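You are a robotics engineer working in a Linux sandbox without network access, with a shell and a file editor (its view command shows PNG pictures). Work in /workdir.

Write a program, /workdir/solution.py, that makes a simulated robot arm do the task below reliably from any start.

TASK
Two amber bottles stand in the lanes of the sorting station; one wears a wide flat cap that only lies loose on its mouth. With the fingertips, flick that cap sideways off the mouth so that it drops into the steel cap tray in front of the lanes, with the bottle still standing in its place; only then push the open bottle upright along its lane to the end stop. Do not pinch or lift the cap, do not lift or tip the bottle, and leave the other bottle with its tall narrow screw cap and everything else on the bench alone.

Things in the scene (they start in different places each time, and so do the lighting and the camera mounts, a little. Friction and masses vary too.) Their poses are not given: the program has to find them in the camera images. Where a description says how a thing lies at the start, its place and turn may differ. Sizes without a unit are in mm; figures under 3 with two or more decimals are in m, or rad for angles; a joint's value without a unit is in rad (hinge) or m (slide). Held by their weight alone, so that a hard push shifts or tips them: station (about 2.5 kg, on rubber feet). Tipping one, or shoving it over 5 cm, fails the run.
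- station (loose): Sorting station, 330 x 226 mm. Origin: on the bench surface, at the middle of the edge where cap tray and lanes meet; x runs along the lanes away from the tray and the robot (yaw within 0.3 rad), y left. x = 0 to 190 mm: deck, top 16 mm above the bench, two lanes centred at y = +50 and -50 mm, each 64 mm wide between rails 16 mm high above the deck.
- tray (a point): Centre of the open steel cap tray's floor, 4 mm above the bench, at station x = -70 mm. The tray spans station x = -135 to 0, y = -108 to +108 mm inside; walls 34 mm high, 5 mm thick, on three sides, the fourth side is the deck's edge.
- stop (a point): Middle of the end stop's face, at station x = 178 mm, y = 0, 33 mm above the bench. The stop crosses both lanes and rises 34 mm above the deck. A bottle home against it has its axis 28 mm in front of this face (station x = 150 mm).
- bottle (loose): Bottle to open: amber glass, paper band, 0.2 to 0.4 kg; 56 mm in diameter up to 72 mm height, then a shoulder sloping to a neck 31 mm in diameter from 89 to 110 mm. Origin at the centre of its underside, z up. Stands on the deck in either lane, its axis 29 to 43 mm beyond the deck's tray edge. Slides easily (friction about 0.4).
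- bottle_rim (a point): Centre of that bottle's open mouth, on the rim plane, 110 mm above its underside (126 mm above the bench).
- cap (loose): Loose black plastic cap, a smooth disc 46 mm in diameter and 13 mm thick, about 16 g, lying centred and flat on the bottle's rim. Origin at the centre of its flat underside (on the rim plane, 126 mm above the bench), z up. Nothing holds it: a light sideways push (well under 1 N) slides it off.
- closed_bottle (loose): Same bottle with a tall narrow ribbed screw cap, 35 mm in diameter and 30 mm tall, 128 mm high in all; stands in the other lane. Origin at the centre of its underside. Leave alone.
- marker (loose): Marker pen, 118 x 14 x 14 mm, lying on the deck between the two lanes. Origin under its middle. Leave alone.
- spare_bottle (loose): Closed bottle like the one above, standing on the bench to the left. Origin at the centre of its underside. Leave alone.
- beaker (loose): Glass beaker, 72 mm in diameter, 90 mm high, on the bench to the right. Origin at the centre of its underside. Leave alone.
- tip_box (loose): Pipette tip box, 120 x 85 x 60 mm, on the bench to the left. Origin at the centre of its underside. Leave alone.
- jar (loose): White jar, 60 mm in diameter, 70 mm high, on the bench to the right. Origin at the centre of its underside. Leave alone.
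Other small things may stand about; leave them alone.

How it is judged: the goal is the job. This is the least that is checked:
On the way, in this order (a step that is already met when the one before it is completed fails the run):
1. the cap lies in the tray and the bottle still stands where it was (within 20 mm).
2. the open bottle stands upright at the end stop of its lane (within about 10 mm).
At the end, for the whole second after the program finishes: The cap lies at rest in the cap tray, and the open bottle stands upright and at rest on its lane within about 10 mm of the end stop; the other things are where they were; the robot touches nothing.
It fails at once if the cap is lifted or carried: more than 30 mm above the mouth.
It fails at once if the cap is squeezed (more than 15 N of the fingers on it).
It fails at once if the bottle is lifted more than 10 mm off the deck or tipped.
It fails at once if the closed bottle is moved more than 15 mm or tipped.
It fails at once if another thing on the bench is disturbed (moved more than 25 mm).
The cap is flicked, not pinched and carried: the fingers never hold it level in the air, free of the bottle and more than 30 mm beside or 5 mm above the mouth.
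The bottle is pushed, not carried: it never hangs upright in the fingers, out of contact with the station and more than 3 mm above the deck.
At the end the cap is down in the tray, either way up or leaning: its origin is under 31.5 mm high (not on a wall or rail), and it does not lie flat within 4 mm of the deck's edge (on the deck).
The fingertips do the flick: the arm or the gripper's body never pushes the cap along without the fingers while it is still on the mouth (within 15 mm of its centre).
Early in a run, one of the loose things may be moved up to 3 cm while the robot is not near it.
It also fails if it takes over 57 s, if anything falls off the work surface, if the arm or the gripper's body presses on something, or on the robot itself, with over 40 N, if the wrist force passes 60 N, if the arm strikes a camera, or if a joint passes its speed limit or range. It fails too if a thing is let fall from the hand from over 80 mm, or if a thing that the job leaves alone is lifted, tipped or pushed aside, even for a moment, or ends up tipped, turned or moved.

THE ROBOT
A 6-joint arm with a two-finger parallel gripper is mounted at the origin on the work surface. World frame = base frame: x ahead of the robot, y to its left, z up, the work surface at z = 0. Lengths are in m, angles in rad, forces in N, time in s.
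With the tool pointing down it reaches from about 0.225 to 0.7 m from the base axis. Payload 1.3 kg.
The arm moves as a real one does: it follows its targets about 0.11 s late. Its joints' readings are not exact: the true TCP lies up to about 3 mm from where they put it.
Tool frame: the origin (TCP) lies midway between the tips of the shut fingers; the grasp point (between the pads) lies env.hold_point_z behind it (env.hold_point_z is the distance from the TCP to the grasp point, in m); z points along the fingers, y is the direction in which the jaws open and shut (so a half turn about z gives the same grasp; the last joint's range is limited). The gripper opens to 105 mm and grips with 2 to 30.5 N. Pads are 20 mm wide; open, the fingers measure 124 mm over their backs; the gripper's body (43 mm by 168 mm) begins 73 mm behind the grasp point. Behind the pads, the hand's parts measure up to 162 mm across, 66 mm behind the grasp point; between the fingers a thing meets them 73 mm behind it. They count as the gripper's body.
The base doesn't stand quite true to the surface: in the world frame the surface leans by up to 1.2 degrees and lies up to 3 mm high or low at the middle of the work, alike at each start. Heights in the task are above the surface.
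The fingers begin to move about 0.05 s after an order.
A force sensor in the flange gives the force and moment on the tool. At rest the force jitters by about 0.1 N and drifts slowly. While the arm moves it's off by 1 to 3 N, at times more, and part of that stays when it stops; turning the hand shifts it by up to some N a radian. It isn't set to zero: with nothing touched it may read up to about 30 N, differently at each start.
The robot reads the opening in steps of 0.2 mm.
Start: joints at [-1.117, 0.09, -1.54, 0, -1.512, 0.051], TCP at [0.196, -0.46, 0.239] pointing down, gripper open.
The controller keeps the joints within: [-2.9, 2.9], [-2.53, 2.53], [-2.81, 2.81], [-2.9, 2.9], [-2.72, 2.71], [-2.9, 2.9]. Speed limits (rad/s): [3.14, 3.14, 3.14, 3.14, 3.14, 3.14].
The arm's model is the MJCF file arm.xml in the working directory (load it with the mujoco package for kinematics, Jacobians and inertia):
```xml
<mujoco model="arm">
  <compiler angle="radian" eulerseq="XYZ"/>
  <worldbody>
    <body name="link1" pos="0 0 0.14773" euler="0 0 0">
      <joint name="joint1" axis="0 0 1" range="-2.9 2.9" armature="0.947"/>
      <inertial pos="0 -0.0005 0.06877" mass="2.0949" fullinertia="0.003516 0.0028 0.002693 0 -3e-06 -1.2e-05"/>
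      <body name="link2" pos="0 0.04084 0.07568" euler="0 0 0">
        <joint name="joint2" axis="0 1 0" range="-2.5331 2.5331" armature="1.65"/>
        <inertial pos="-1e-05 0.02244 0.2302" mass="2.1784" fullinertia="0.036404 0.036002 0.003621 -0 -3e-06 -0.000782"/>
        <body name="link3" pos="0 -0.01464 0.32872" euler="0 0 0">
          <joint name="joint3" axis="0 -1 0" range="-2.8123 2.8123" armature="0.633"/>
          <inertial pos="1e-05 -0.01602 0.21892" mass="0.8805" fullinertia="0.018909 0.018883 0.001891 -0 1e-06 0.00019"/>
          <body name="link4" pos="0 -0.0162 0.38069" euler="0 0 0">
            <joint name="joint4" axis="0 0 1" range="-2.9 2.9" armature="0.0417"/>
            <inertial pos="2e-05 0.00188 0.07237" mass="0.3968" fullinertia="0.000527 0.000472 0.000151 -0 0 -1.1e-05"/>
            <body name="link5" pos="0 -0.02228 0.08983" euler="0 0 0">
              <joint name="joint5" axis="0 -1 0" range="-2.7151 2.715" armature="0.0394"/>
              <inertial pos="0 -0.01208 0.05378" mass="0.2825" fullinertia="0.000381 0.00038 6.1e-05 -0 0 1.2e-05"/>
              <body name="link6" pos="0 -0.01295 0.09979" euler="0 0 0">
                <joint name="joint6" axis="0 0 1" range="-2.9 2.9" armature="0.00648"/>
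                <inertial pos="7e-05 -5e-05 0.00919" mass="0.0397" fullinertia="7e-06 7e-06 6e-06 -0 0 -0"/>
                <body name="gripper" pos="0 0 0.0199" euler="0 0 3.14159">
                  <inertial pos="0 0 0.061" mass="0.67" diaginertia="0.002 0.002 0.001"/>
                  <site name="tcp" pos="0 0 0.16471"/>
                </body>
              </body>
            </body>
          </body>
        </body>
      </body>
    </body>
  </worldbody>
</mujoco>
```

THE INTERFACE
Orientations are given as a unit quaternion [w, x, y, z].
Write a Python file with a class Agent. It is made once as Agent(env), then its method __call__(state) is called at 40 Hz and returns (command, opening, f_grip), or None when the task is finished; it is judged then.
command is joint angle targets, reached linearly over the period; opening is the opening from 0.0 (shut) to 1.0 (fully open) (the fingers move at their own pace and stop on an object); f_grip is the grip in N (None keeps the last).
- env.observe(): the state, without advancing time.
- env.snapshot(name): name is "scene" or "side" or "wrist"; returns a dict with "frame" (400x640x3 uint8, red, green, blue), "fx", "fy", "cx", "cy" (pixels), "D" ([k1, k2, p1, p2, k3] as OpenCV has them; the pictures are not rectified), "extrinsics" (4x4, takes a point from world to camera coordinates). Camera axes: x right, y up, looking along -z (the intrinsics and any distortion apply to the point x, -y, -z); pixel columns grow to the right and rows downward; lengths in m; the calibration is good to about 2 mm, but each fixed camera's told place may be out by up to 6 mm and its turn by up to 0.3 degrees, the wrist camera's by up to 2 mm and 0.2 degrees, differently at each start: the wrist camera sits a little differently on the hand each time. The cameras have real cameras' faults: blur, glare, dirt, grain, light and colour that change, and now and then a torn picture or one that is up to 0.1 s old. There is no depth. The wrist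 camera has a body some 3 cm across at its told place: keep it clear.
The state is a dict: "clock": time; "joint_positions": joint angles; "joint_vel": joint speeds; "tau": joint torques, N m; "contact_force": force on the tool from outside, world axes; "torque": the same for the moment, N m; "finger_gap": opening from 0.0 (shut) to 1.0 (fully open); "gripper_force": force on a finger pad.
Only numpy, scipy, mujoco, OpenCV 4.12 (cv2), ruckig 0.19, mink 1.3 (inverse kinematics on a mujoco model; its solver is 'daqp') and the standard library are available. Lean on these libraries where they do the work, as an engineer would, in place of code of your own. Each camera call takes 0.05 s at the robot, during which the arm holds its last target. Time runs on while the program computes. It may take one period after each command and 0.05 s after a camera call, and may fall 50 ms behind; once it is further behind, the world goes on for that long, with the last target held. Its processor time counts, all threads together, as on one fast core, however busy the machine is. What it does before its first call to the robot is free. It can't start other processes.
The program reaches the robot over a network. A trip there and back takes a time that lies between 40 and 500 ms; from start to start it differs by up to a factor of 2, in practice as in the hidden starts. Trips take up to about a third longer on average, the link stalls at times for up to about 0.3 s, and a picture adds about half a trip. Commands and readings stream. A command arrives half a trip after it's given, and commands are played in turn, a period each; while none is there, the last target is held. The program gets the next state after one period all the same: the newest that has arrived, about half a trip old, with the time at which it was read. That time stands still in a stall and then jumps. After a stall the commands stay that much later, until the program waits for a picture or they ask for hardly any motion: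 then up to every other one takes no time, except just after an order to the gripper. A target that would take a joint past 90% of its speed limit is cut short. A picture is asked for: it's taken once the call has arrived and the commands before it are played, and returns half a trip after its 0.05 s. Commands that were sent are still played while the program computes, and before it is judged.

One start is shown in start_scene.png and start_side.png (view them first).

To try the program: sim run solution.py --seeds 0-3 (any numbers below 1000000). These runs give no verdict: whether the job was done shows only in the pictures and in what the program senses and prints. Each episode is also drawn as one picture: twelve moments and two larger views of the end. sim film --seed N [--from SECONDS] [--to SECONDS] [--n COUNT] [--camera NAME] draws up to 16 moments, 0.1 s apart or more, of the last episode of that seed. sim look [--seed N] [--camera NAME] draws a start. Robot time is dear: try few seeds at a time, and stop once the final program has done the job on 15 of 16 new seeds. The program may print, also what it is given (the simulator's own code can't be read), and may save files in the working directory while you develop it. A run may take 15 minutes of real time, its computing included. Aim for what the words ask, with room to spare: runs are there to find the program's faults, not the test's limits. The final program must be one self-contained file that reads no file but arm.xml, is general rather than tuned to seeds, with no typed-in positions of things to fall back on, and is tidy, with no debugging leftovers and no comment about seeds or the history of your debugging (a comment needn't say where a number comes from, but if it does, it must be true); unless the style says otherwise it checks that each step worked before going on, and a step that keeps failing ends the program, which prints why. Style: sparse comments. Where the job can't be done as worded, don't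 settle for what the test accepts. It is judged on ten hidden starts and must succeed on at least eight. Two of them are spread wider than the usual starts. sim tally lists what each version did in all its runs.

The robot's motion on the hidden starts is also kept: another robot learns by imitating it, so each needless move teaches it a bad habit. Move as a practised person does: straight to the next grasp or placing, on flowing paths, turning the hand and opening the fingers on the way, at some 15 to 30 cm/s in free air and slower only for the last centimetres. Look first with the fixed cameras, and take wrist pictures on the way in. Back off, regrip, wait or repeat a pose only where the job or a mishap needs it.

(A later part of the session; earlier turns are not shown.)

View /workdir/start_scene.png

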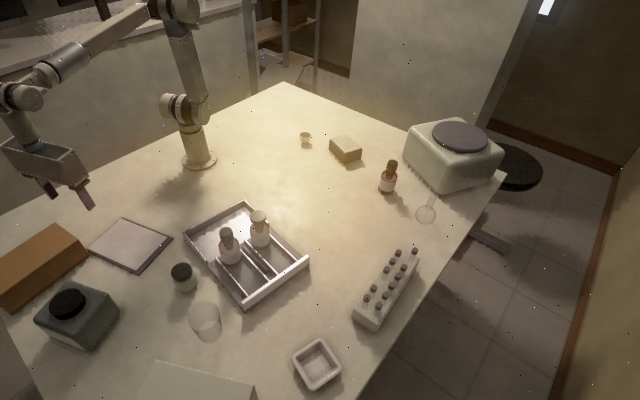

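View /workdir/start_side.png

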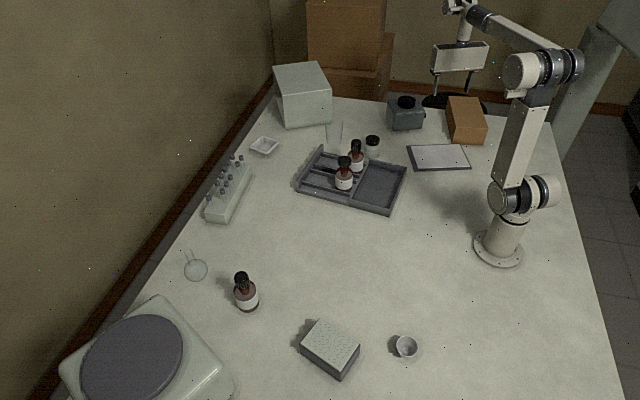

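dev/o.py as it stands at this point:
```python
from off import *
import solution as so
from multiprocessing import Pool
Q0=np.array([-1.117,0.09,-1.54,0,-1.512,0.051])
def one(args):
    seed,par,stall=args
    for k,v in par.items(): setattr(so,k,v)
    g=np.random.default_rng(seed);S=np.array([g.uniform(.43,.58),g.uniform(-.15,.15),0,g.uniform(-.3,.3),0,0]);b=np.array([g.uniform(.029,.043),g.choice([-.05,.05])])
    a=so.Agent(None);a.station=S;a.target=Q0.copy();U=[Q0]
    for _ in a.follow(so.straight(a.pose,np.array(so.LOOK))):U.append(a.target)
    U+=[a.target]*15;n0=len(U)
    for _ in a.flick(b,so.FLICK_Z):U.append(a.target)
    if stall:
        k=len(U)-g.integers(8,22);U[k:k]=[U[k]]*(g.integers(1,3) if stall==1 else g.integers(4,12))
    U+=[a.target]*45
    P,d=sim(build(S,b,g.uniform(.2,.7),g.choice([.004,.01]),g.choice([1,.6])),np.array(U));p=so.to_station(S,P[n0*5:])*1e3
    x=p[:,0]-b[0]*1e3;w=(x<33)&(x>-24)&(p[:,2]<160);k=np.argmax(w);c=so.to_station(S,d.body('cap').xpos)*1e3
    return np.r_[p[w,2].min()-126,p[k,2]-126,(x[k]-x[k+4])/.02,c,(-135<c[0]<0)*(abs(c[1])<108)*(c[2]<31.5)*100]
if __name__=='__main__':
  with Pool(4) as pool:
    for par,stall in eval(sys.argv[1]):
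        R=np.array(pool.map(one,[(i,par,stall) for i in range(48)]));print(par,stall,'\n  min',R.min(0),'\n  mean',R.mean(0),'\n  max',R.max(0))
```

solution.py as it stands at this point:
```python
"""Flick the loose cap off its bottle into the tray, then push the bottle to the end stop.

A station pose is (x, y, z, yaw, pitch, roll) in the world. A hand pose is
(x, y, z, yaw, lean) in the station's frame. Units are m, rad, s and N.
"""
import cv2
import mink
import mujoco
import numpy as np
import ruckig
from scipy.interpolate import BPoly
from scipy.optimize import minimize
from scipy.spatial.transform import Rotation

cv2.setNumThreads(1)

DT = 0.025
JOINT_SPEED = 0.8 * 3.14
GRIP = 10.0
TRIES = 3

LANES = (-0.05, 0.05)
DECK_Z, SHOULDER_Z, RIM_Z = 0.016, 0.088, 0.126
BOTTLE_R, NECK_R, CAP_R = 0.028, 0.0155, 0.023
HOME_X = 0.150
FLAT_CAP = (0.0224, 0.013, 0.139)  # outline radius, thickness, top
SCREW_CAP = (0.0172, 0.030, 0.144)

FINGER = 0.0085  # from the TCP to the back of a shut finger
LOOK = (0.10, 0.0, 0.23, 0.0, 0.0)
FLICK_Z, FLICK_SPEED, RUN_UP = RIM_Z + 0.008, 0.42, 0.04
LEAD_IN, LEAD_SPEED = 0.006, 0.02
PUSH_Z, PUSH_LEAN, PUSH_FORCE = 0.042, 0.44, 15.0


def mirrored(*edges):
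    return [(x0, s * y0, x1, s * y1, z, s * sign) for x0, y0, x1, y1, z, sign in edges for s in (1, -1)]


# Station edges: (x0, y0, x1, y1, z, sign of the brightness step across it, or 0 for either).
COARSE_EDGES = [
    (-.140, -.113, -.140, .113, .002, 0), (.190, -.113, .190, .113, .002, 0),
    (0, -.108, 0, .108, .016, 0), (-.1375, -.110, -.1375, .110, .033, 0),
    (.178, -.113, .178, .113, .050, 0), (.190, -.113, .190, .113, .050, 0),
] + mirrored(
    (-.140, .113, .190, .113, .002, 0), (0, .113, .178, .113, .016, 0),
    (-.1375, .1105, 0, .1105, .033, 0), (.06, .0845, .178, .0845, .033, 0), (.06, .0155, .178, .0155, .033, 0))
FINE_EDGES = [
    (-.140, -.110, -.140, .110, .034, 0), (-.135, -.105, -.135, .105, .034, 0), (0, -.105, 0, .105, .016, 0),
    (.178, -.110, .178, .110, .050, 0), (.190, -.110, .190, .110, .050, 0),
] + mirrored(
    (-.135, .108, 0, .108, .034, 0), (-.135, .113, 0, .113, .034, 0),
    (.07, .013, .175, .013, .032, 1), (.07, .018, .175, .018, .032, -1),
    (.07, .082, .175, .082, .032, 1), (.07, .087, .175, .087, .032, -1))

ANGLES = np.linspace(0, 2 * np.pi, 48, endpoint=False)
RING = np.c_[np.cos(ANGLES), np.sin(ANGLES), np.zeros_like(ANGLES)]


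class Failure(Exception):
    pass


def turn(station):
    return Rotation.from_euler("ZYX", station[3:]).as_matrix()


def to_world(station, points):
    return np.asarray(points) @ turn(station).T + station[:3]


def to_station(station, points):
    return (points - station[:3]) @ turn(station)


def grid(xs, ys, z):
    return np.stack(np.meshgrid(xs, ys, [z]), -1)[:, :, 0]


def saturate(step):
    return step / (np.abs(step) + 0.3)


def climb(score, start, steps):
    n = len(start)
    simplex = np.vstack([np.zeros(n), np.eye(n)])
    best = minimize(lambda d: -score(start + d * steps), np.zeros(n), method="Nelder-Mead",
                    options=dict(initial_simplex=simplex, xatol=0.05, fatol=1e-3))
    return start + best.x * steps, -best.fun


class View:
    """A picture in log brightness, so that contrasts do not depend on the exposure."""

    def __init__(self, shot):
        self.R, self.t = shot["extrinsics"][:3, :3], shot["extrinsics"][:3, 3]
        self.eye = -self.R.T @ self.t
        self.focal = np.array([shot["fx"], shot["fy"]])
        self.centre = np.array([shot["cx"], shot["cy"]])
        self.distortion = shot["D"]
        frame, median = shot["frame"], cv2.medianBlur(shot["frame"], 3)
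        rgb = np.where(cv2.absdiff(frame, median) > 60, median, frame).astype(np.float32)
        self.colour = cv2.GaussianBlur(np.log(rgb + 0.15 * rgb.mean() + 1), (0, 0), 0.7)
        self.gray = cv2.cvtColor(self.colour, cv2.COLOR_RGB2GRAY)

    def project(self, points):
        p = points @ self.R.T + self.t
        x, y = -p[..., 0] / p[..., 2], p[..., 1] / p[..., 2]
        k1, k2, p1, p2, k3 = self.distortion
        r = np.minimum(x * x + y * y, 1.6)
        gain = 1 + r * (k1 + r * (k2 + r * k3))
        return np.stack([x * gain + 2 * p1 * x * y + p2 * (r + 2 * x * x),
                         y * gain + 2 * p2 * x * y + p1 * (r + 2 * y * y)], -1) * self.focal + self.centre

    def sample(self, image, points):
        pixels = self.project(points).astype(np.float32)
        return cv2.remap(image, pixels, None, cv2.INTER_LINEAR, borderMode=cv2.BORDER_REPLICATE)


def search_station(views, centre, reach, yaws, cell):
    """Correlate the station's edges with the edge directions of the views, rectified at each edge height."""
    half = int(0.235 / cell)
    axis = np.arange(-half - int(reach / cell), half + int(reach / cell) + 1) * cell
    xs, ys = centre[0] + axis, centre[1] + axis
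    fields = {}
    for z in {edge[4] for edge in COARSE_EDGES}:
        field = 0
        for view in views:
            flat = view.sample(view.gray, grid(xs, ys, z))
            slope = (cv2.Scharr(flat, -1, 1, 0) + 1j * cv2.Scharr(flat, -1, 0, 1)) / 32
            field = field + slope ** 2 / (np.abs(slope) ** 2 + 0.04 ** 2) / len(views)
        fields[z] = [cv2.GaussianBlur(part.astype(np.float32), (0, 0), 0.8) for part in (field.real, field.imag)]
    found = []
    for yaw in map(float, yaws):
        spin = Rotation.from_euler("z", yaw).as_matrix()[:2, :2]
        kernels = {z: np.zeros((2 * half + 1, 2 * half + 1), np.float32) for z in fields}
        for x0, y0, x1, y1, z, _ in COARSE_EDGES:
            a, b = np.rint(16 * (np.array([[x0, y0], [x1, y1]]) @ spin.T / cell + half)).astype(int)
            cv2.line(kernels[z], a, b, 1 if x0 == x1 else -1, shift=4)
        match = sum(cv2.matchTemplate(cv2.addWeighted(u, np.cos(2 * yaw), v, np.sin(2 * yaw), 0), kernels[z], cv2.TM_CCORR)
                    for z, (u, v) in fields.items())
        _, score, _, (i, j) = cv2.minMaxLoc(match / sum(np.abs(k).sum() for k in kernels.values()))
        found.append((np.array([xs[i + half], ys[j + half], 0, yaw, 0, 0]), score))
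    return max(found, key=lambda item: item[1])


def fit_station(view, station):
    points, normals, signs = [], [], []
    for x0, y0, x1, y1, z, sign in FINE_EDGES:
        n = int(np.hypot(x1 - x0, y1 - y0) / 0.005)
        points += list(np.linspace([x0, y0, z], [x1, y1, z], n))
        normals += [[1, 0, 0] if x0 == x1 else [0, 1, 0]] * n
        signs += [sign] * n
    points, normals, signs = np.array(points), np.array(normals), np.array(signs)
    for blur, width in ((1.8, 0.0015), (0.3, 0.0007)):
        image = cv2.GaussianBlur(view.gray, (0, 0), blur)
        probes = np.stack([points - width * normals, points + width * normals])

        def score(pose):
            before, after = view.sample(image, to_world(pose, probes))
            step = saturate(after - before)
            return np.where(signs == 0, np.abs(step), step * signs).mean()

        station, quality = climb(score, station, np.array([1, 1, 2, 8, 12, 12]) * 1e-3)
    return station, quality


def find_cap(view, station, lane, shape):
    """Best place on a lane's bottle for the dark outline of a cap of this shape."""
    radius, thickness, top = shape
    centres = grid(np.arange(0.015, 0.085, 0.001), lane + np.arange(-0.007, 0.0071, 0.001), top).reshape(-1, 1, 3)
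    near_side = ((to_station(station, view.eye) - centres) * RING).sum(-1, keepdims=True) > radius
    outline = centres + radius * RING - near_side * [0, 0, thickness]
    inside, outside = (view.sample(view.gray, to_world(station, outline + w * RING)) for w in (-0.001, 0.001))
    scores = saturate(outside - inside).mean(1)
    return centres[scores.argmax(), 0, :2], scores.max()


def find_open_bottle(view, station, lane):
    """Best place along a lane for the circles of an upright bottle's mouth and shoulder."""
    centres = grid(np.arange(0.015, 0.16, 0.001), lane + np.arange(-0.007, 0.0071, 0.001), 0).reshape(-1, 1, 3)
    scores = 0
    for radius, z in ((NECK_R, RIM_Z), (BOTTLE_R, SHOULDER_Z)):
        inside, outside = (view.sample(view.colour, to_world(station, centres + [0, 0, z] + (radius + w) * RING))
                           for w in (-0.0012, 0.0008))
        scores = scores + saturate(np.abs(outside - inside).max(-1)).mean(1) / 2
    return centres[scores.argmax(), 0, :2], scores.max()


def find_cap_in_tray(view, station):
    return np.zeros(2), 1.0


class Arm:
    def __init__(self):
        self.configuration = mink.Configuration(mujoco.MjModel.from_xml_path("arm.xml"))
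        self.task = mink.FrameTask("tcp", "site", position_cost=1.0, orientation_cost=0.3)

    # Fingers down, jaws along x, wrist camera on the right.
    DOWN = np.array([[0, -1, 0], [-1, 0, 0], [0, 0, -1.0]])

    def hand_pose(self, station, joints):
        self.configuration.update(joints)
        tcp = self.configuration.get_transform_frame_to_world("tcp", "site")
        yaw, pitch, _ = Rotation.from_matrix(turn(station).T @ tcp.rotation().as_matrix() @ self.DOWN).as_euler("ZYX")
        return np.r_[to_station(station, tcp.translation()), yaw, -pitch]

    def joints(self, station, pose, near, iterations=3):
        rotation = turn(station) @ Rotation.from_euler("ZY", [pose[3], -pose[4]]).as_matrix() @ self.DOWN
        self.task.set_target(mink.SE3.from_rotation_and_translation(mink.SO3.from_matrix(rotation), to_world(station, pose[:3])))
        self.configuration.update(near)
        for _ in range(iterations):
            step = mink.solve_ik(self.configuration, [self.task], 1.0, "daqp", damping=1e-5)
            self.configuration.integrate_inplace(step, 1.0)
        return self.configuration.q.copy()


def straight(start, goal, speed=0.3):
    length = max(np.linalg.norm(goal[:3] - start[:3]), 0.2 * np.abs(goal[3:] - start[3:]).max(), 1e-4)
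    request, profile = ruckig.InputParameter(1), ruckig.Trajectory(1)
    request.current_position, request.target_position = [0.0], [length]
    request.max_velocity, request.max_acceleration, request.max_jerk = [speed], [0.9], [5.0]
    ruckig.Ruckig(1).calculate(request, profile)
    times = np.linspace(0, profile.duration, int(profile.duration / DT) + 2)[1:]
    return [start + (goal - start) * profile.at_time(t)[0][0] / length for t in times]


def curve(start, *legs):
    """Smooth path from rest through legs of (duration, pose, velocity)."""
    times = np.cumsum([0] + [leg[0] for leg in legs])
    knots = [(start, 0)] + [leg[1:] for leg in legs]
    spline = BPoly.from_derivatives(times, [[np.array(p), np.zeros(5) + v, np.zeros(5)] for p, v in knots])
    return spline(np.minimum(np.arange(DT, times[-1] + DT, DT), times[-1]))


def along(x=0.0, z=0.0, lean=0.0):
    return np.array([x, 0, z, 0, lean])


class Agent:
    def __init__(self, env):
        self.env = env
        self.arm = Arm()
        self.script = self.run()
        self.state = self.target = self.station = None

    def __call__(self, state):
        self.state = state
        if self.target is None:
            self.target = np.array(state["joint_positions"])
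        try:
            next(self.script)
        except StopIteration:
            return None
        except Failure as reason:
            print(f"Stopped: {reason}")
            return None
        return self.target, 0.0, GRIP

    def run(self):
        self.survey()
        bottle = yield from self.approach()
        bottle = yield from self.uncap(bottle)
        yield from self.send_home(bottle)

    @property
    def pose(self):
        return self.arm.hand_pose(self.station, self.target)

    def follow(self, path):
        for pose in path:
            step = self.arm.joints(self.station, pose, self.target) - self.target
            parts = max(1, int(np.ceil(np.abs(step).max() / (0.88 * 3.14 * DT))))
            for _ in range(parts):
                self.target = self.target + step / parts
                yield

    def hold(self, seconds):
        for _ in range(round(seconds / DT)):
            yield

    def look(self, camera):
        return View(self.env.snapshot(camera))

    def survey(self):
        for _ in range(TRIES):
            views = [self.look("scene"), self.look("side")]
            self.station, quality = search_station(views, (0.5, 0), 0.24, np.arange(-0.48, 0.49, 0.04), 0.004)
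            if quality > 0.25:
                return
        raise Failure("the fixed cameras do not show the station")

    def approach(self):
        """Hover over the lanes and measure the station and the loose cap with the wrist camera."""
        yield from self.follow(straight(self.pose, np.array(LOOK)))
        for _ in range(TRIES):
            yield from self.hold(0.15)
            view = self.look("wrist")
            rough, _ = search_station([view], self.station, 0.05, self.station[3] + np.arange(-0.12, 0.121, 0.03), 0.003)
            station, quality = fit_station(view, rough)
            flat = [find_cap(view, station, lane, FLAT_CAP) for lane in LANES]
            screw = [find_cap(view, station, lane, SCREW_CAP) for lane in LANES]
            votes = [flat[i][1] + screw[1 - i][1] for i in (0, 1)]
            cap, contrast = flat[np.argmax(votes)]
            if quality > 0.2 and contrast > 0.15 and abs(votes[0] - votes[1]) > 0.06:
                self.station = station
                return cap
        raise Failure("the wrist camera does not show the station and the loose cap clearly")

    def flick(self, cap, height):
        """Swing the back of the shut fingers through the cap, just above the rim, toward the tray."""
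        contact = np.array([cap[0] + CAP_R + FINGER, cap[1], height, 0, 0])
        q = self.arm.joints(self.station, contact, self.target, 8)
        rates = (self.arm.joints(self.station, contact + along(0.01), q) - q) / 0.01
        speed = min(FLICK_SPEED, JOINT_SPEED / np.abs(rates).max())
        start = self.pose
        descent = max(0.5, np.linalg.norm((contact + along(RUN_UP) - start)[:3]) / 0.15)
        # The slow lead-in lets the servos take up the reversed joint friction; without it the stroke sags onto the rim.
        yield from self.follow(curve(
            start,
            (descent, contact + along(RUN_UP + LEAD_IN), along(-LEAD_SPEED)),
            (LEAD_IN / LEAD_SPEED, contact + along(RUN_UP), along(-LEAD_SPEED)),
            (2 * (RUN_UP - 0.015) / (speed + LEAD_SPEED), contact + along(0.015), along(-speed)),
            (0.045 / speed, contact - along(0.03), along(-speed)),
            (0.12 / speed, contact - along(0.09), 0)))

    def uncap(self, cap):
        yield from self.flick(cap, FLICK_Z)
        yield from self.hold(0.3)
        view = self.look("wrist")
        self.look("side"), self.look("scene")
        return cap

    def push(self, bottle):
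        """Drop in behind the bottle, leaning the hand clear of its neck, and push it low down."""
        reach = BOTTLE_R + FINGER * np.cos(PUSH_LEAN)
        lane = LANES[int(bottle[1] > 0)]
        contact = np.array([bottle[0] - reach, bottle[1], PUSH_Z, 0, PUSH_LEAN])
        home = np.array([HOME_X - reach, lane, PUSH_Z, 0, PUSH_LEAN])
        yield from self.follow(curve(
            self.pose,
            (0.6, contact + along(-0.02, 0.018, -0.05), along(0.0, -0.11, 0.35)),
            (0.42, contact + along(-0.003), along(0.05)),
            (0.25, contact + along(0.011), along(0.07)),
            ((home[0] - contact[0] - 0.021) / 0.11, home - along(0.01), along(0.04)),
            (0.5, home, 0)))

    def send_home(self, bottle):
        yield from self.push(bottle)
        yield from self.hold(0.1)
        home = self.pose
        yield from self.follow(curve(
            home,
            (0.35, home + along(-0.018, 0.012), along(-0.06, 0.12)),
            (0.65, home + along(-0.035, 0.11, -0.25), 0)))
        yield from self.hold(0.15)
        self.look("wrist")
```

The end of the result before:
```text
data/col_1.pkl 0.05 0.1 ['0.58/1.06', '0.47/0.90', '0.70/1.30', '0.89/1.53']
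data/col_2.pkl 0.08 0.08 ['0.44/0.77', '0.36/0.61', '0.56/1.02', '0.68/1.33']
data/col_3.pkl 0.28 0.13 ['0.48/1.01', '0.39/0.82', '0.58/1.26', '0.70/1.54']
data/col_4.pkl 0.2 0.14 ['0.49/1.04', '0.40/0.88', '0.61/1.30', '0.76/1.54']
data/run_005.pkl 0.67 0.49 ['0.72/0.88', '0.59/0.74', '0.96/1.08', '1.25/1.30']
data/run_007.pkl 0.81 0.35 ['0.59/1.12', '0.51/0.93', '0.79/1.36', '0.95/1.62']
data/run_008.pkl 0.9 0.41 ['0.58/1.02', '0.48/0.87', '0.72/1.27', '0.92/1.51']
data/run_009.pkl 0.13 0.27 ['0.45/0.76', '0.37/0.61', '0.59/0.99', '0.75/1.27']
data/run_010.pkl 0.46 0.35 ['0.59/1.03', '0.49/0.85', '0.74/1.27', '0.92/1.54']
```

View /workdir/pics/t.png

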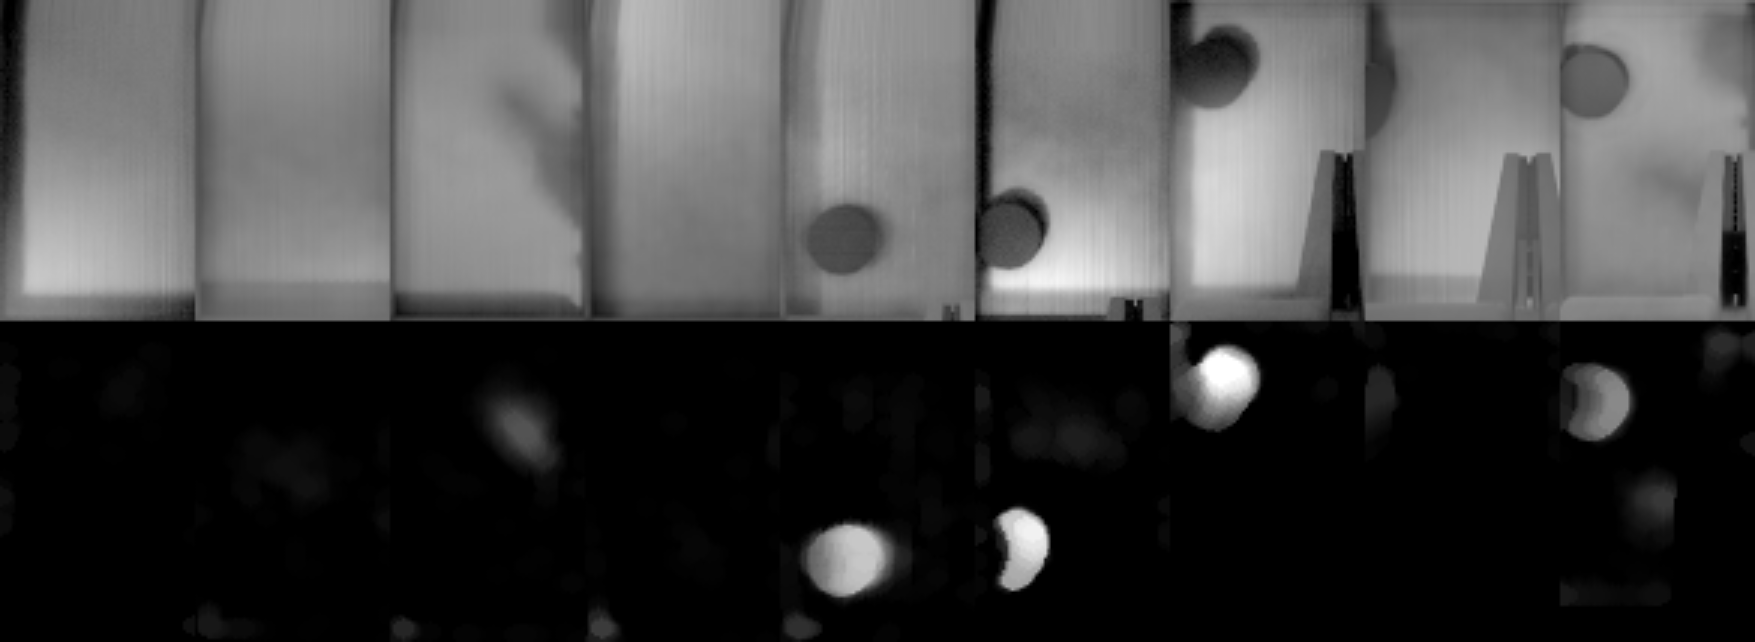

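```bash
cd /workdir; cat > dev/q.py <<'E'
import sys;sys.path.insert(0,'.')
from solution import *
import pickle
ims=[]
for n in (5,7):
    S,out,log=pickle.load(open(f'data/run_{n:03d}.pkl','rb'));sh=[o[1] for o in out if o[0]=='wrist'][0];v=View(sh)
    im=cv2.resize(np.clip(sh['frame']*(120/sh['frame'].mean()),0,255).astype(np.uint8)[30:350,300:520],None,fx=4,fy=4,interpolation=cv2.INTER_CUBIC)
    for l in LANES:
        for shape,col in((FLAT_CAP,(255,0,0)),(SCREW_CAP,(0,255,0))):
            c,s=find_cap(v,S,l,shape);print(n,l,shape,c,s);r,th,top=shape;c=np.r_[c,top]
            near=((to_station(S,v.eye)-c)*RING).sum(-1,keepdims=True)>r
            for u in v.project(to_world(S,c+r*RING-near*[0,0,th])):cv2.circle(im,np.rint((u-[300,30])*4+1.5).astype(int),2,col,-1)
    ims.append(im)
cv2.imwrite('pics/t.png',np.hstack(ims)[...,::-1])
E
python dev/q.py
```

View /workdir/pics/t.png

```text
5 -0.05 (0.0224, 0.013, 0.139) [ 0.05  -0.055] 0.3380239
5 -0.05 (0.0172, 0.03, 0.144) [ 0.039 -0.052] 0.38225636
5 0.05 (0.0224, 0.013, 0.139) [0.04  0.051] 0.49780464
5 0.05 (0.0172, 0.03, 0.144) [0.042 0.053] 0.36701283
7 -0.05 (0.0224, 0.013, 0.139) [ 0.045 -0.052] 0.3163524
7 -0.05 (0.0172, 0.03, 0.144) [ 0.033 -0.048] 0.57183045
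7 0.05 (0.0224, 0.013, 0.139) [0.031 0.05 ] 0.51975846
7 0.05 (0.0172, 0.03, 0.144) [0.034 0.053] 0.2735956
```

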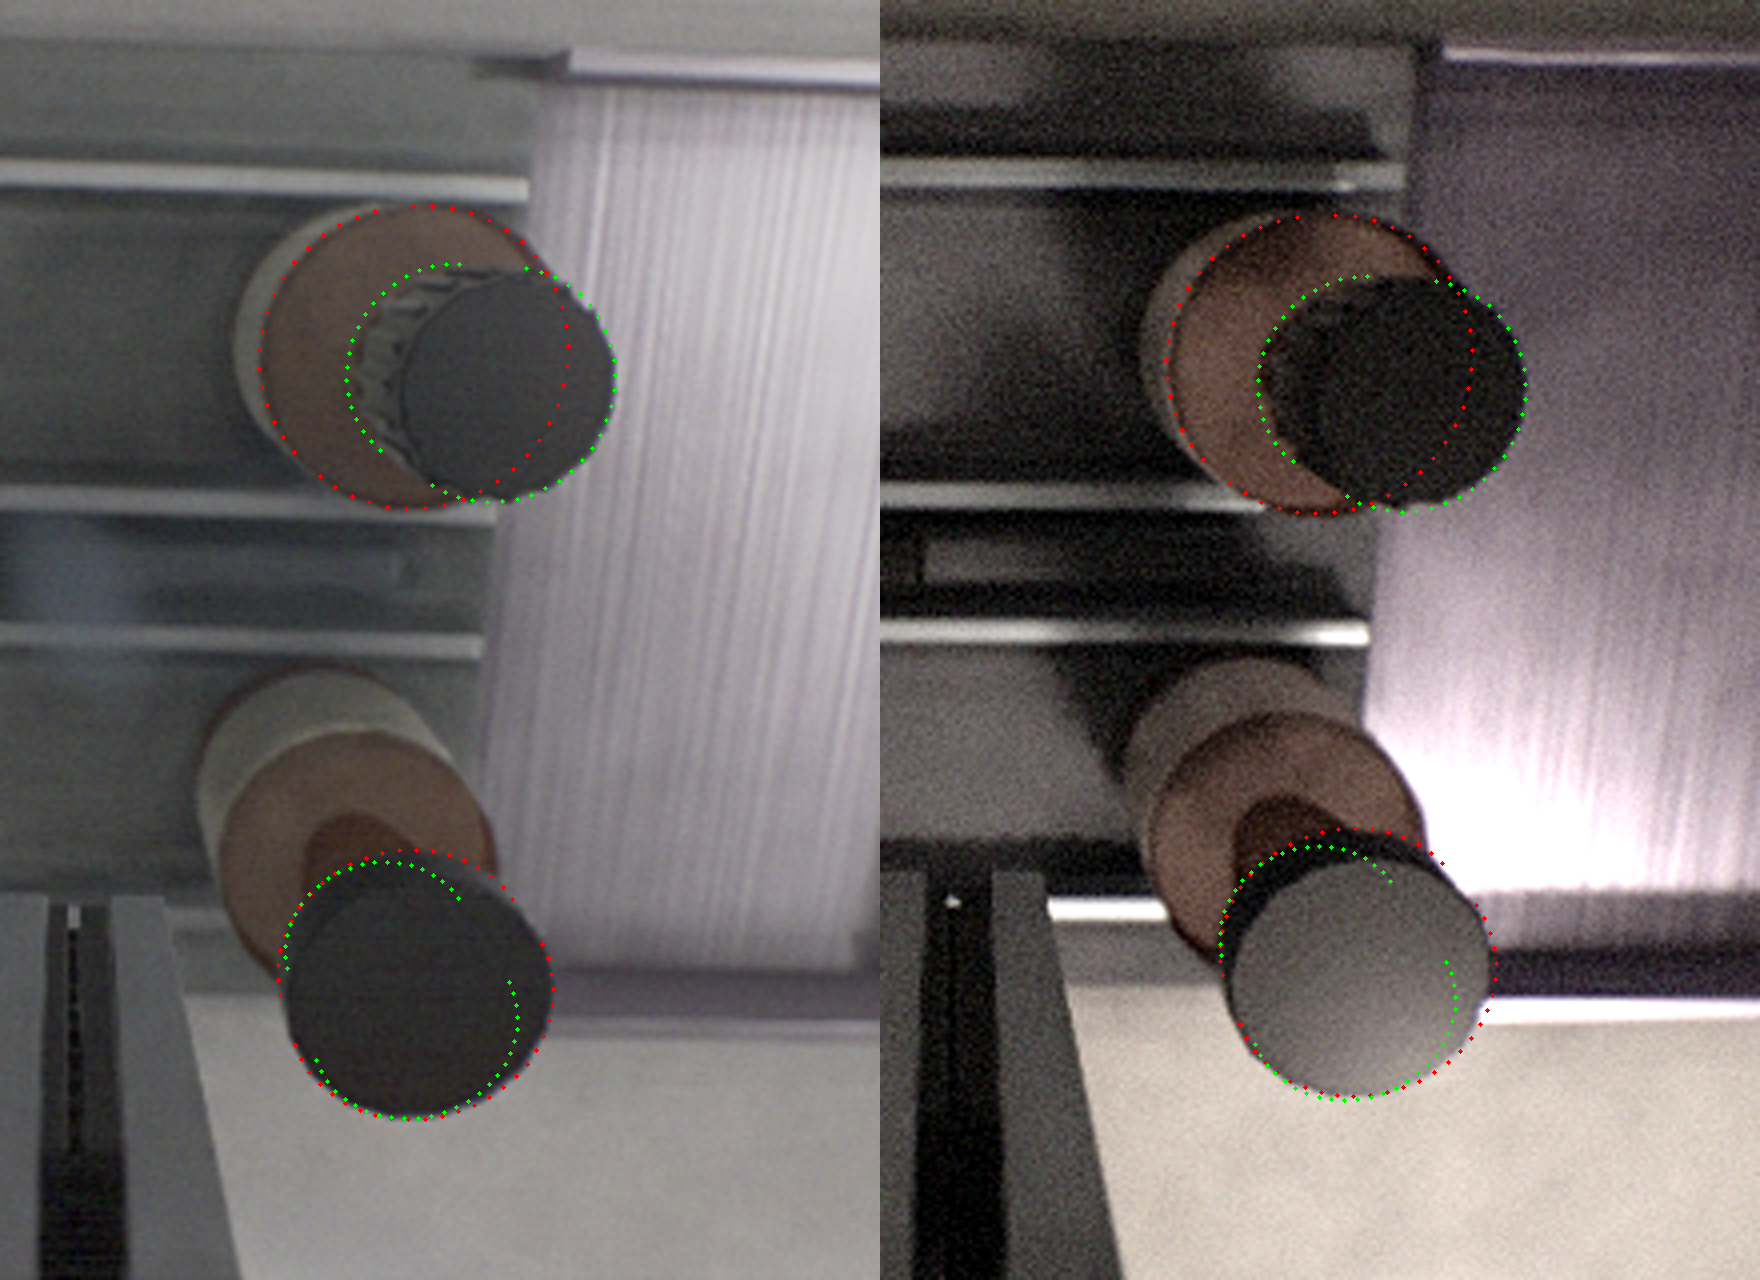

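```bash
cd /workdir; python - <<'E'
s=open('solution.py').read()
def between(a,b,new):
    global s
    i=s.index(a);j=s.index(b,i) if b else len(s);s=s[:i]+new+s[j:]
between('FINGER = 0.0085','def mirrored','''FINGER = 0.0085  # from the TCP to the back of a shut finger
LOOK = (0.10, 0.0, 0.23, 0.0, 0.0)
FLICK_Z = RIM_Z + 0.0075  # the tips sag about 1.5 mm in the stroke
FLICK_SPEED, RUN_UP = 0.32, 0.035
LEAD_IN, LEAD_SPEED = 0.006, 0.02
PUSH_Z, PUSH_LEAN, PUSH_FORCE, SEAT = 0.043, 0.44, 15.0, 0.0015


''')
s=s.replace("JOINT_SPEED = 0.8 * 3.14","JOINT_SPEED = 0.88 * 3.14").replace("(0.88 * 3.14 * DT)","(JOINT_SPEED * DT)")
s=s.replace("FLAT_CAP = (0.0224, 0.013, 0.139)  # outline radius, thickness, top\nSCREW_CAP = (0.0172, 0.030, 0.144)","FLAT_CAP = (0.0224, 0.013, 0.139)  # outline radius, thickness, height of the top\nSCREW_CAP = (0.0172, 0.030, 0.144)\nFALLEN_CAP = (0.0224, 0.013, 0.017)")
s=s.replace('''cv2.COLOR_RGB2GRAY)
''','''cv2.COLOR_RGB2GRAY)
        red = self.colour[..., 0] - self.colour[..., 1]
        self.amber = np.clip((cv2.blur(red, (3, 3)) - np.median(red[::4, ::4])) / 0.2, 0, 1).astype(np.float32)
''')
between('def find_cap(','class Arm','''def best_outline(view, station, xs, ys, shape, width):
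    """Best place for a cap of this shape: darker than its surroundings, and not amber."""
    radius, thickness, top = shape
    centres = grid(xs, ys, top).reshape(-1, 1, 3)
    near_side = ((to_station(station, view.eye) - centres) * RING).sum(-1, keepdims=True) > radius
    outline = centres + radius * RING - near_side * [0, 0, thickness]
    inside, outside = (view.sample(view.gray, to_world(station, outline + w * RING)) for w in (-width, width))
    amber = view.sample(view.amber, to_world(station, centres + 0.8 * radius * RING[::3]))
    scores = saturate(outside - inside).mean(1) - 0.4 * amber.mean(1)
    return centres[scores.argmax(), 0, :2], scores.max()


def find_cap(view, station, lane, shape):
    return best_outline(view, station, np.arange(0.015, 0.085, 0.001), lane + ACROSS_LANE, shape, 0.001)


def find_flat_cap_in_tray(view, station):
    return best_outline(view, station, np.arange(-0.114, -0.02, 0.002), np.arange(-0.086, 0.087, 0.002), FALLEN_CAP, 0.002)


def find_dark_spot_in_tray(view, station, from_wrist):
    """Darkest spot of a cap's size, for a cap that leans or stands on its edge."""
    floor = grid(np.arange(-0.133, -0.003, 0.002), np.arange(-0.106, 0.107, 0.002), 0.015)
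    points = to_world(station, floor)
    padded = cv2.copyMakeBorder(view.sample(view.gray, points), 35, 35, 35, 35, cv2.BORDER_REPLICATE)
    dark = cv2.morphologyEx(padded, cv2.MORPH_BLACKHAT, disc(33))[35:-35, 35:-35]
    if from_wrist:
        u, v = np.moveaxis(view.project(points) - view.centre, -1, 0)
        dark *= (np.abs(v) < 200) & (v < 155) & ((v < 45) | (np.abs(u) > 50))  # in the picture and clear of the fingers
    _, contrast, _, (i, j) = cv2.minMaxLoc(cv2.blur(cv2.morphologyEx(dark, cv2.MORPH_OPEN, disc(5)), (3, 3)))
    return floor[j, i, :2], contrast


def find_open_bottle(view, station, lane):
    """Best place along a lane for the circles of an upright bottle's amber mouth and shoulder."""
    centres = grid(np.arange(0.015, 0.16, 0.001), lane + ACROSS_LANE, 0).reshape(-1, 1, 3)
    scores = 0
    for radius, z in ((NECK_R, RIM_Z), (BOTTLE_R, SHOULDER_Z)):
        inner, outer = (to_world(station, centres + [0, 0, z] + (radius + w) * RING) for w in (-0.0012, 0.0008))
        edge = saturate(np.abs(view.sample(view.colour, outer) - view.sample(view.colour, inner)).max(-1))
        scores = scores + (edge * np.minimum(2 * view.sample(view.amber, inner), 1)).mean(1) / 2
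    return centres[scores.argmax(), 0, :2], scores.max()


''')
s=s.replace('''RING = np.c_''','''ACROSS_LANE = np.linspace(-0.007, 0.007, 15)
RING = np.c_''').replace('''def saturate(''','''def disc(size):
    return cv2.getStructuringElement(cv2.MORPH_ELLIPSE, (size, size))


def saturate(''')
s=s.replace('''
    # Fingers down, jaws along x, wrist camera on the right.
    DOWN = np.array([[0, -1, 0], [-1, 0, 0], [0, 0, -1.0]])
''','''        self.down = np.array([[0, -1, 0], [-1, 0, 0], [0, 0, -1.0]])  # jaws along x, wrist camera on the right

    def swap_camera_side(self):
        self.down = self.down * [-1, -1, 1]
''').replace("self.DOWN","self.down")
between('    def run(self):','    @property','''    def run(self):
        self.survey()
        bottle = yield from self.uncap()
        yield from self.send_home(bottle)
        print("The cap is in the tray and the bottle is at the stop.")

''')
between('    def follow(','    def hold','''    def follow(self, path, max_force=np.inf):
        """Play a path of hand poses; returns False if it was cut short by force."""
        at_rest = np.array(self.state["contact_force"])
        for pose in path:
            if np.linalg.norm(self.state["contact_force"] - at_rest) > max_force:
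                return False
            step = self.arm.joints(self.station, pose, self.target) - self.target
            parts = max(1, int(np.ceil(np.abs(step).max() / (JOINT_SPEED * DT))))
            for _ in range(parts):
                self.target = self.target + step / parts
                yield
        return True

''')
between('    def survey',None,'''    def survey(self):
        for _ in range(TRIES):
            views = [self.look("scene"), self.look("side")]
            self.station, quality = search_station(views, (0.5, 0), 0.26, np.arange(-0.48, 0.49, 0.04), 0.004)
            if quality > 0.25:
                if np.arctan2(self.station[1], self.station[0]) - self.station[3] > 0.6:
                    self.arm.swap_camera_side()  # keeps the last joint within its range
                return
        raise Failure("the fixed cameras do not show the station")

    def locate_cap(self):
        """Measure the station and the loose cap from above the lanes."""
        for _ in range(TRIES):
            yield from self.hold(0.15)
            view = self.look("wrist")
            rough, _ = search_station([view], self.station, 0.05, self.station[3] + np.linspace(-0.15, 0.15, 11), 0.003)
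            station, quality = fit_station(view, rough)
            on_bench = abs(station[2]) < 0.01 and np.abs(station[4:]).max() < 0.04
            flat = [find_cap(view, station, lane, FLAT_CAP) for lane in LANES]
            screw = [find_cap(view, station, lane, SCREW_CAP) for lane in LANES]
            votes = [flat[i][1] + screw[1 - i][1] for i in (0, 1)]
            cap, contrast = flat[np.argmax(votes)]
            if on_bench and quality > 0.2 and contrast > 0.15 and abs(votes[0] - votes[1]) > 0.08:
                self.station = station
                return cap
        raise Failure("the wrist camera does not show the station and the loose cap clearly")

    def flick(self, cap, height):
        """Swing the back of the shut fingers through the cap, just above the rim, toward the tray."""
        contact = np.array([cap[0] + CAP_R + FINGER, cap[1], height, 0, 0])
        q = self.arm.joints(self.station, contact, self.target, 8)
        rates = (self.arm.joints(self.station, contact + along(0.01), q) - q) / 0.01
        speed = FLICK_SPEED + 5 * max(0, cap[0] - 0.038)  # a bottle farther from the tray needs a longer throw
        speed = min(speed, 0.9 * JOINT_SPEED / np.abs(rates).max())
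        start = self.pose
        descent = max(0.5, np.linalg.norm((contact + along(RUN_UP) - start)[:3]) / 0.15)
        # The slow lead-in lets the servos take up the reversed joint friction, or the stroke would sag onto the rim.
        yield from self.follow(curve(
            start,
            (descent, contact + along(RUN_UP + LEAD_IN), along(-LEAD_SPEED)),
            (LEAD_IN / LEAD_SPEED, contact + along(RUN_UP), along(-LEAD_SPEED)),
            (2 * (RUN_UP - 0.015) / (speed + LEAD_SPEED), contact + along(0.015), along(-speed)),
            (0.055 / speed, contact - along(0.04), along(-speed)),
            (0.09 / speed, contact - along(0.085), 0)))

    def check_flick(self, cap):
        """Returns where the opened bottle stands, or None if the cap is still on it."""
        lane = nearest_lane(cap)
        in_tray, standing, spots = False, False, {}
        for attempt in range(2 * TRIES):
            yield from self.hold(0.3)
            view = self.look("wrist")
            bottle, clarity = find_open_bottle(view, self.station, lane)
            standing = clarity > BOTTLE_CLARITY and abs(bottle[0] - cap[0]) < 0.02
            in_tray = in_tray or self.cap_in_tray(view, "wrist", spots)
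            if not in_tray and find_cap(view, self.station, lane, FLAT_CAP)[1] > 0.25:
                return None
            if not in_tray and attempt > 0:
                in_tray = self.cap_in_tray(self.look("side"), "side", spots)
            if in_tray and standing:
                return bottle
        raise Failure("the cap is not to be seen in the tray" if standing else "the bottle no longer stands in its place")

    def cap_in_tray(self, view, camera, spots):
        """A cap that does not lie flat counts once it has stayed put since this camera's last picture."""
        if find_flat_cap_in_tray(view, self.station)[1] > 0.2:
            return True
        spot, contrast = find_dark_spot_in_tray(view, self.station, camera == "wrist")
        before, spots[camera] = spots.get(camera), spot
        return contrast > 0.25 and before is not None and np.linalg.norm(spot - before) < 0.015

    def uncap(self):
        yield from self.follow(straight(self.pose, np.array(LOOK)))
        for attempt in range(TRIES):
            if attempt:
                yield from self.follow(curve(
                    self.pose, (0.45, self.pose + along(0.01, 0.05), along(0.1, 0.17)), (0.8, LOOK, 0)))
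            cap = yield from self.locate_cap()
            yield from self.flick(cap, FLICK_Z - 0.002 * attempt)
            bottle = yield from self.check_flick(cap)
            if bottle is not None:
                return bottle
        raise Failure("the cap stays on the bottle")

    def push(self, bottle):
        """Drop in behind the bottle, leaning the hand clear of its neck, push it low down and withdraw."""
        reach = BOTTLE_R + FINGER * np.cos(PUSH_LEAN)
        contact = np.array([bottle[0] - reach, bottle[1], PUSH_Z, 0, PUSH_LEAN])
        home = np.array([HOME_X + SEAT - reach, nearest_lane(bottle), PUSH_Z, 0, PUSH_LEAN])
        legs = [(0.6, contact + along(-0.018, 0.018, -0.05), along(0, -0.11, 0.35)),
                (0.4, contact - along(0.003), along(0.05))]
        travel = home[0] - contact[0]
        if travel > 0.04:
            legs += [(0.2, contact + along(0.008), along(0.07)),
                     ((travel - 0.016) / 0.11, home - along(0.008), along(0.04)), (0.4, home, 0)]
        else:
            legs += [((travel + 0.003) / 0.025, home, 0)]
        free = yield from self.follow(curve(self.pose, *legs), PUSH_FORCE)
        end = home if free else self.arm.hand_pose(self.station, self.state["joint_positions"])
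        yield from self.follow(curve(
            self.pose,
            (0.4, end + along(-0.018, 0.014), along(-0.06, 0.12)),
            (0.65, end + along(-0.035, 0.11, -0.25), 0)))

    def locate_bottle(self, lane):
        for _ in range(TRIES):
            yield from self.hold(0.15)
            bottle, clarity = find_open_bottle(self.look("wrist"), self.station, lane)
            if clarity > BOTTLE_CLARITY:
                return bottle
        raise Failure("the bottle is not to be seen upright in its lane")

    def send_home(self, bottle):
        lane = nearest_lane(bottle)
        for _ in range(TRIES):
            yield from self.push(bottle)
            bottle = yield from self.locate_bottle(lane)
            if bottle[0] > HOME_X - 0.007:
                return
        raise Failure(f"the bottle stays {1000 * (HOME_X - bottle[0]):.0f} mm short of the stop")
''')
s=s.replace('''def disc(''','''def nearest_lane(point):
    return LANES[int(point[1] > 0)]


def disc(''').replace("TRIES = 3\n","TRIES = 3\nBOTTLE_CLARITY = 0.2\n")
open('solution.py','w').write(s)
E
cat > dev/p.py <<'E'
import sys;sys.path.insert(0,'.')
from solution import *
import pickle,glob
f2=lambda x:'%.2f'%x
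for f in sorted(glob.glob('data/col*')+glob.glob('data/run*')):
    if '006' in f: continue
    S,out,log=pickle.load(open(f,'rb'));W=[View(o[1]) for o in out if o[0]=='wrist'];D=[View(o[1]) for o in out if o[0]=='side']
    if 'col' in f: S=fit_station(W[0],search_station([W[0]],S,.05,S[3]+np.arange(-.12,.121,.03),.003)[0])[0];v=W[3]
    else: v=W[1]
    fl=[find_cap(W[0],S,l,FLAT_CAP)[1] for l in LANES];sc=[find_cap(W[0],S,l,SCREW_CAP)[1] for l in LANES];i=np.argmax([fl[i]+sc[1-i] for i in(0,1)]);l=LANES[i]
    print(f[5:-4],'votes',f2(fl[i]),f2(fl[i]+sc[1-i]),f2(fl[1-i]+sc[i]),'| still on',f2(find_cap(v,S,l,FLAT_CAP)[1]),'| tray',f2(find_flat_cap_in_tray(v,S)[1]),f2(find_dark_spot_in_tray(v,S,True)[1]),'| side',[(f2(find_flat_cap_in_tray(d,S)[1]),f2(find_dark_spot_in_tray(d,S,False)[1])) for d in D],'| bottle',[(round(p[0]*1e3),f2(s)) for p,s in [find_open_bottle(w,S,l) for w in (W[0],v,W[-1])]])
E
python dev/p.py
sed -i 's/a=so.Agent(None);/a=so.Agent(None);a.state=dict(contact_force=np.zeros(3));/; s/g.uniform(.029,.043)/g.uniform(*getattr(so,"BX",(.029,.043)))/' dev/o.py; python dev/o.py "[({},0),({},1),({},2),(dict(BX=(.045,.073)),0)]"
```

```text
col_1 votes 0.61 0.91 0.46 | still on 0.45 | tray 0.10 0.14 | side [('0.09', '0.39'), ('0.09', '0.40')] | bottle [(37, '0.14'), (37, '0.16'), (37, '0.16')]
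col_2 votes 0.44 0.76 0.44 | still on 0.31 | tray 0.08 0.10 | side [('0.16', '0.26'), ('0.16', '0.26')] | bottle [(35, '0.10'), (34, '0.10'), (34, '0.10')]
col_3 votes 0.52 1.00 0.47 | still on 0.44 | tray 0.09 0.30 | side [('0.07', '0.37'), ('0.09', '0.45')] | bottle [(38, '0.13'), (37, '0.11'), (37, '0.11')]
col_4 votes 0.59 1.03 0.48 | still on 0.37 | tray 0.13 0.32 | side [('0.06', '0.41'), ('0.08', '0.57')] | bottle [(40, '0.08'), (39, '0.10'), (39, '0.10')]
run_005 votes 0.47 0.85 0.52 | still on 0.05 | tray 0.48 0.68 | side [('0.04', '0.37'), ('0.19', '0.70')] | bottle [(42, '0.14'), (41, '0.47'), (148, '0.44')]
run_007 votes 0.51 1.07 0.41 | still on 0.18 | tray 0.33 0.93 | side [('0.09', '0.22'), ('0.52', '0.73')] | bottle [(35, '0.21'), (33, '0.56'), (148, '0.56')]
run_008 votes 0.60 0.90 0.48 | still on 0.21 | tray 0.37 0.97 | side [('0.09', '0.40'), ('0.37', '0.60')] | bottle [(38, '0.14'), (35, '0.47'), (150, '0.53')]
run_009 votes 0.43 0.75 0.45 | still on 0.15 | tray 0.27 0.14 | side [('0.16', '0.24'), ('0.23', '0.45')] | bottle [(34, '0.10'), (33, '0.33'), (148, '0.41')]
run_010 votes 0.57 0.86 0.48 | still on 0.13 | tray 0.35 0.51 | side [('0.12', '0.24'), ('0.37', '0.76')] | bottle [(39, '0.13'), (38, '0.41'), (149, '0.36')]
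{} 0 
  min [   5.3    5.3  305.6 -102.9  -59.2    9.5  100. ] 
  mean [  6.    6.  310.9 -60.7 -20.6  13.9 100. ] 
  max [  6.5   6.5 327.7 -10.9  72.5  27.  100. ]
{} 1 
  min [   5.5    5.5  185.9 -105.5  -96.2   10.5  100. ] 
  mean [  6.1   6.1 278.7 -63.8 -22.   13.1 100. ] 
  max [  6.6   6.6 329.5 -26.3  53.3  27.  100. ]
{} 2 
  min [  5.3   5.3  85.7 -93.8 -96.2  10.5 100. ] 
  mean [  6.1   6.3 250.2 -60.7 -23.2  14.8 100. ] 
  max [  6.7   7.4 329.5 -14.1  58.2  27.  100. ]
{'BX': (0.045, 0.073)} 0 
  min [   4.3    4.3  340.3 -112.   -83.1   10.5  100. ] 
  mean [  5.4   5.4 386.8 -70.8 -22.8  12.7 100. ] 
  max [  6.2   6.2 445.5 -19.3  57.5  27.  100. ]
```

```bash
cd /workdir; python - <<'E'
s=open('solution.py').read()
def between(a,b,new):
    global s
    i=s.index(a);j=s.index(b,i) if b else len(s);s=s[:i]+new+s[j:]
between('def find_dark_spot_in_tray','    _, contrast, _','''def find_dark_spot_in_tray(view, station, empty=None):
    """Darkest cap-sized spot, in a wrist view or in a fixed view set against its picture of the `empty` tray."""
    floor = grid(np.arange(-0.133, -0.003, 0.002), np.arange(-0.106, 0.107, 0.002), 0.015)
    points = to_world(station, floor)
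    flat = view.sample(view.gray if empty is None else view.gray - empty.gray, points)
    padded = cv2.copyMakeBorder(flat, 35, 35, 35, 35, cv2.BORDER_REPLICATE)
    dark = cv2.morphologyEx(padded, cv2.MORPH_BLACKHAT, disc(33))[35:-35, 35:-35]
    if empty is None:
        u, v = np.moveaxis(view.project(points) - view.centre, -1, 0)
        dark *= (v > -200) & (v < 155) & ((v < 45) | (np.abs(u) > 50))  # in the picture and clear of the fingers
''')
s=s.replace('''find_dark_spot_in_tray(view, self.station, camera == "wrist")''','''find_dark_spot_in_tray(view, self.station, self.empty_tray if camera == "side" else None)''').replace("contrast > 0.25 and before","contrast > 0.33 and before")
s=s.replace("self.state = self.target = self.station = None","self.state = self.target = self.station = self.empty_tray = None")
s=s.replace('''            if quality > 0.25:
''','''            if quality > 0.25:
                self.empty_tray = views[1]
''').replace("BOTTLE_CLARITY = 0.2","BOTTLE_CLARITY = 0.15")
s=s.replace("FLAT_CAP)[1] > 0.25:","FLAT_CAP)[1] > max(0.2, clarity):").replace("in_tray, standing, spots = False, False, {}","in_tray, spots = False, {}")
open('solution.py','w').write(s)
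E
sed -i 's/find_dark_spot_in_tray(v,S,True)/find_dark_spot_in_tray(v,S)/; s/find_dark_spot_in_tray(d,S,False)/find_dark_spot_in_tray(d,S,D[0])/' dev/p.py; python dev/p.py | cut -d'|' -f1,3,4
cat > dev/r.py <<'E'
import sys;sys.path.insert(0,'.')
from solution import *
import itertools
np.set_printoptions(precision=2,suppress=True,linewidth=170)
Q0=np.array([-1.117,0.09,-1.54,0,-1.512,0.051]);A=[];
for x,y,yaw,l in itertools.product((.40,.5,.6),(-.2,0,.1,.21),(-.33,0,.33),LANES):
    a=Agent(None);a.state=dict(contact_force=np.zeros(3));a.station=np.array([x,y,0,yaw,0,0]);a.target=Q0.copy();U=[Q0];err=[0];b=np.array([.036,l])
    if np.arctan2(y,x)-yaw>.6:a.arm.swap_camera_side()
    j=a.arm.joints
    def jj(S,p,n,it=3):
        q=j(S,p,n,it);err.append(abs(a.arm.hand_pose(S,q)-p)[:3].max());return q
    a.arm.joints=jj
    for g in (lambda:a.follow(straight(a.pose,np.array(LOOK))),lambda:a.flick(b,FLICK_Z),lambda:a.push(b)):
        for _ in g():U.append(a.target)
    U=np.array(U);v=abs(np.diff(U,axis=0)).max(0)/DT;A.append(np.r_[abs(U).max(0),v])
    if max(err)>3e-4 or v.max()>2.5 or abs(U).max()>2.65:print(x,y,yaw,l,round(max(err)*1e3,1),abs(U).max(0),v,abs(U[:,4]).min().round(2))
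print(np.max(A,0))
E
python dev/r.py
```

```text
col_1 votes 0.61 0.91 0.46 | tray 0.10 0.14 | side [('0.09', '0.00'), ('0.09', '0.02')] 
col_2 votes 0.44 0.76 0.44 | tray 0.08 0.10 | side [('0.16', '0.00'), ('0.16', '0.02')] 
col_3 votes 0.52 1.00 0.47 | tray 0.09 0.30 | side [('0.07', '0.00'), ('0.09', '0.11')] 
col_4 votes 0.59 1.03 0.48 | tray 0.13 0.32 | side [('0.06', '0.00'), ('0.08', '0.24')] 
run_005 votes 0.47 0.85 0.52 | tray 0.48 0.68 | side [('0.04', '0.00'), ('0.19', '0.83')] 
run_007 votes 0.51 1.07 0.41 | tray 0.33 0.93 | side [('0.09', '0.00'), ('0.52', '0.75')] 
run_008 votes 0.60 0.90 0.48 | tray 0.37 0.97 | side [('0.09', '0.00'), ('0.37', '0.76')] 
run_009 votes 0.43 0.75 0.45 | tray 0.27 0.14 | side [('0.16', '0.00'), ('0.23', '0.46')] 
run_010 votes 0.57 0.86 0.48 | tray 0.35 0.51 | side [('0.12', '0.00'), ('0.37', '0.88')] 
0.4 0.1 -0.33 0.05 0.0 [1.12 0.24 2.32 0.52 1.52 2.87] [0.75 0.79 0.98 1.16 1.14 1.26] 0.69
0.4 0.21 0 0.05 0.0 [1.12 0.36 2.25 0.49 1.54 2.73] [0.81 0.83 1.05 1.09 1.29 1.15] 0.67
0.5 0.1 -0.33 0.05 0.0 [1.12 0.53 2.06 0.49 1.55 2.73] [0.69 0.84 1.11 1.09 1.34 1.11] 0.71
[1.12 1.06 2.57 0.54 1.83 2.87 0.83 1.46 2.26 1.24 1.79 1.32]
```

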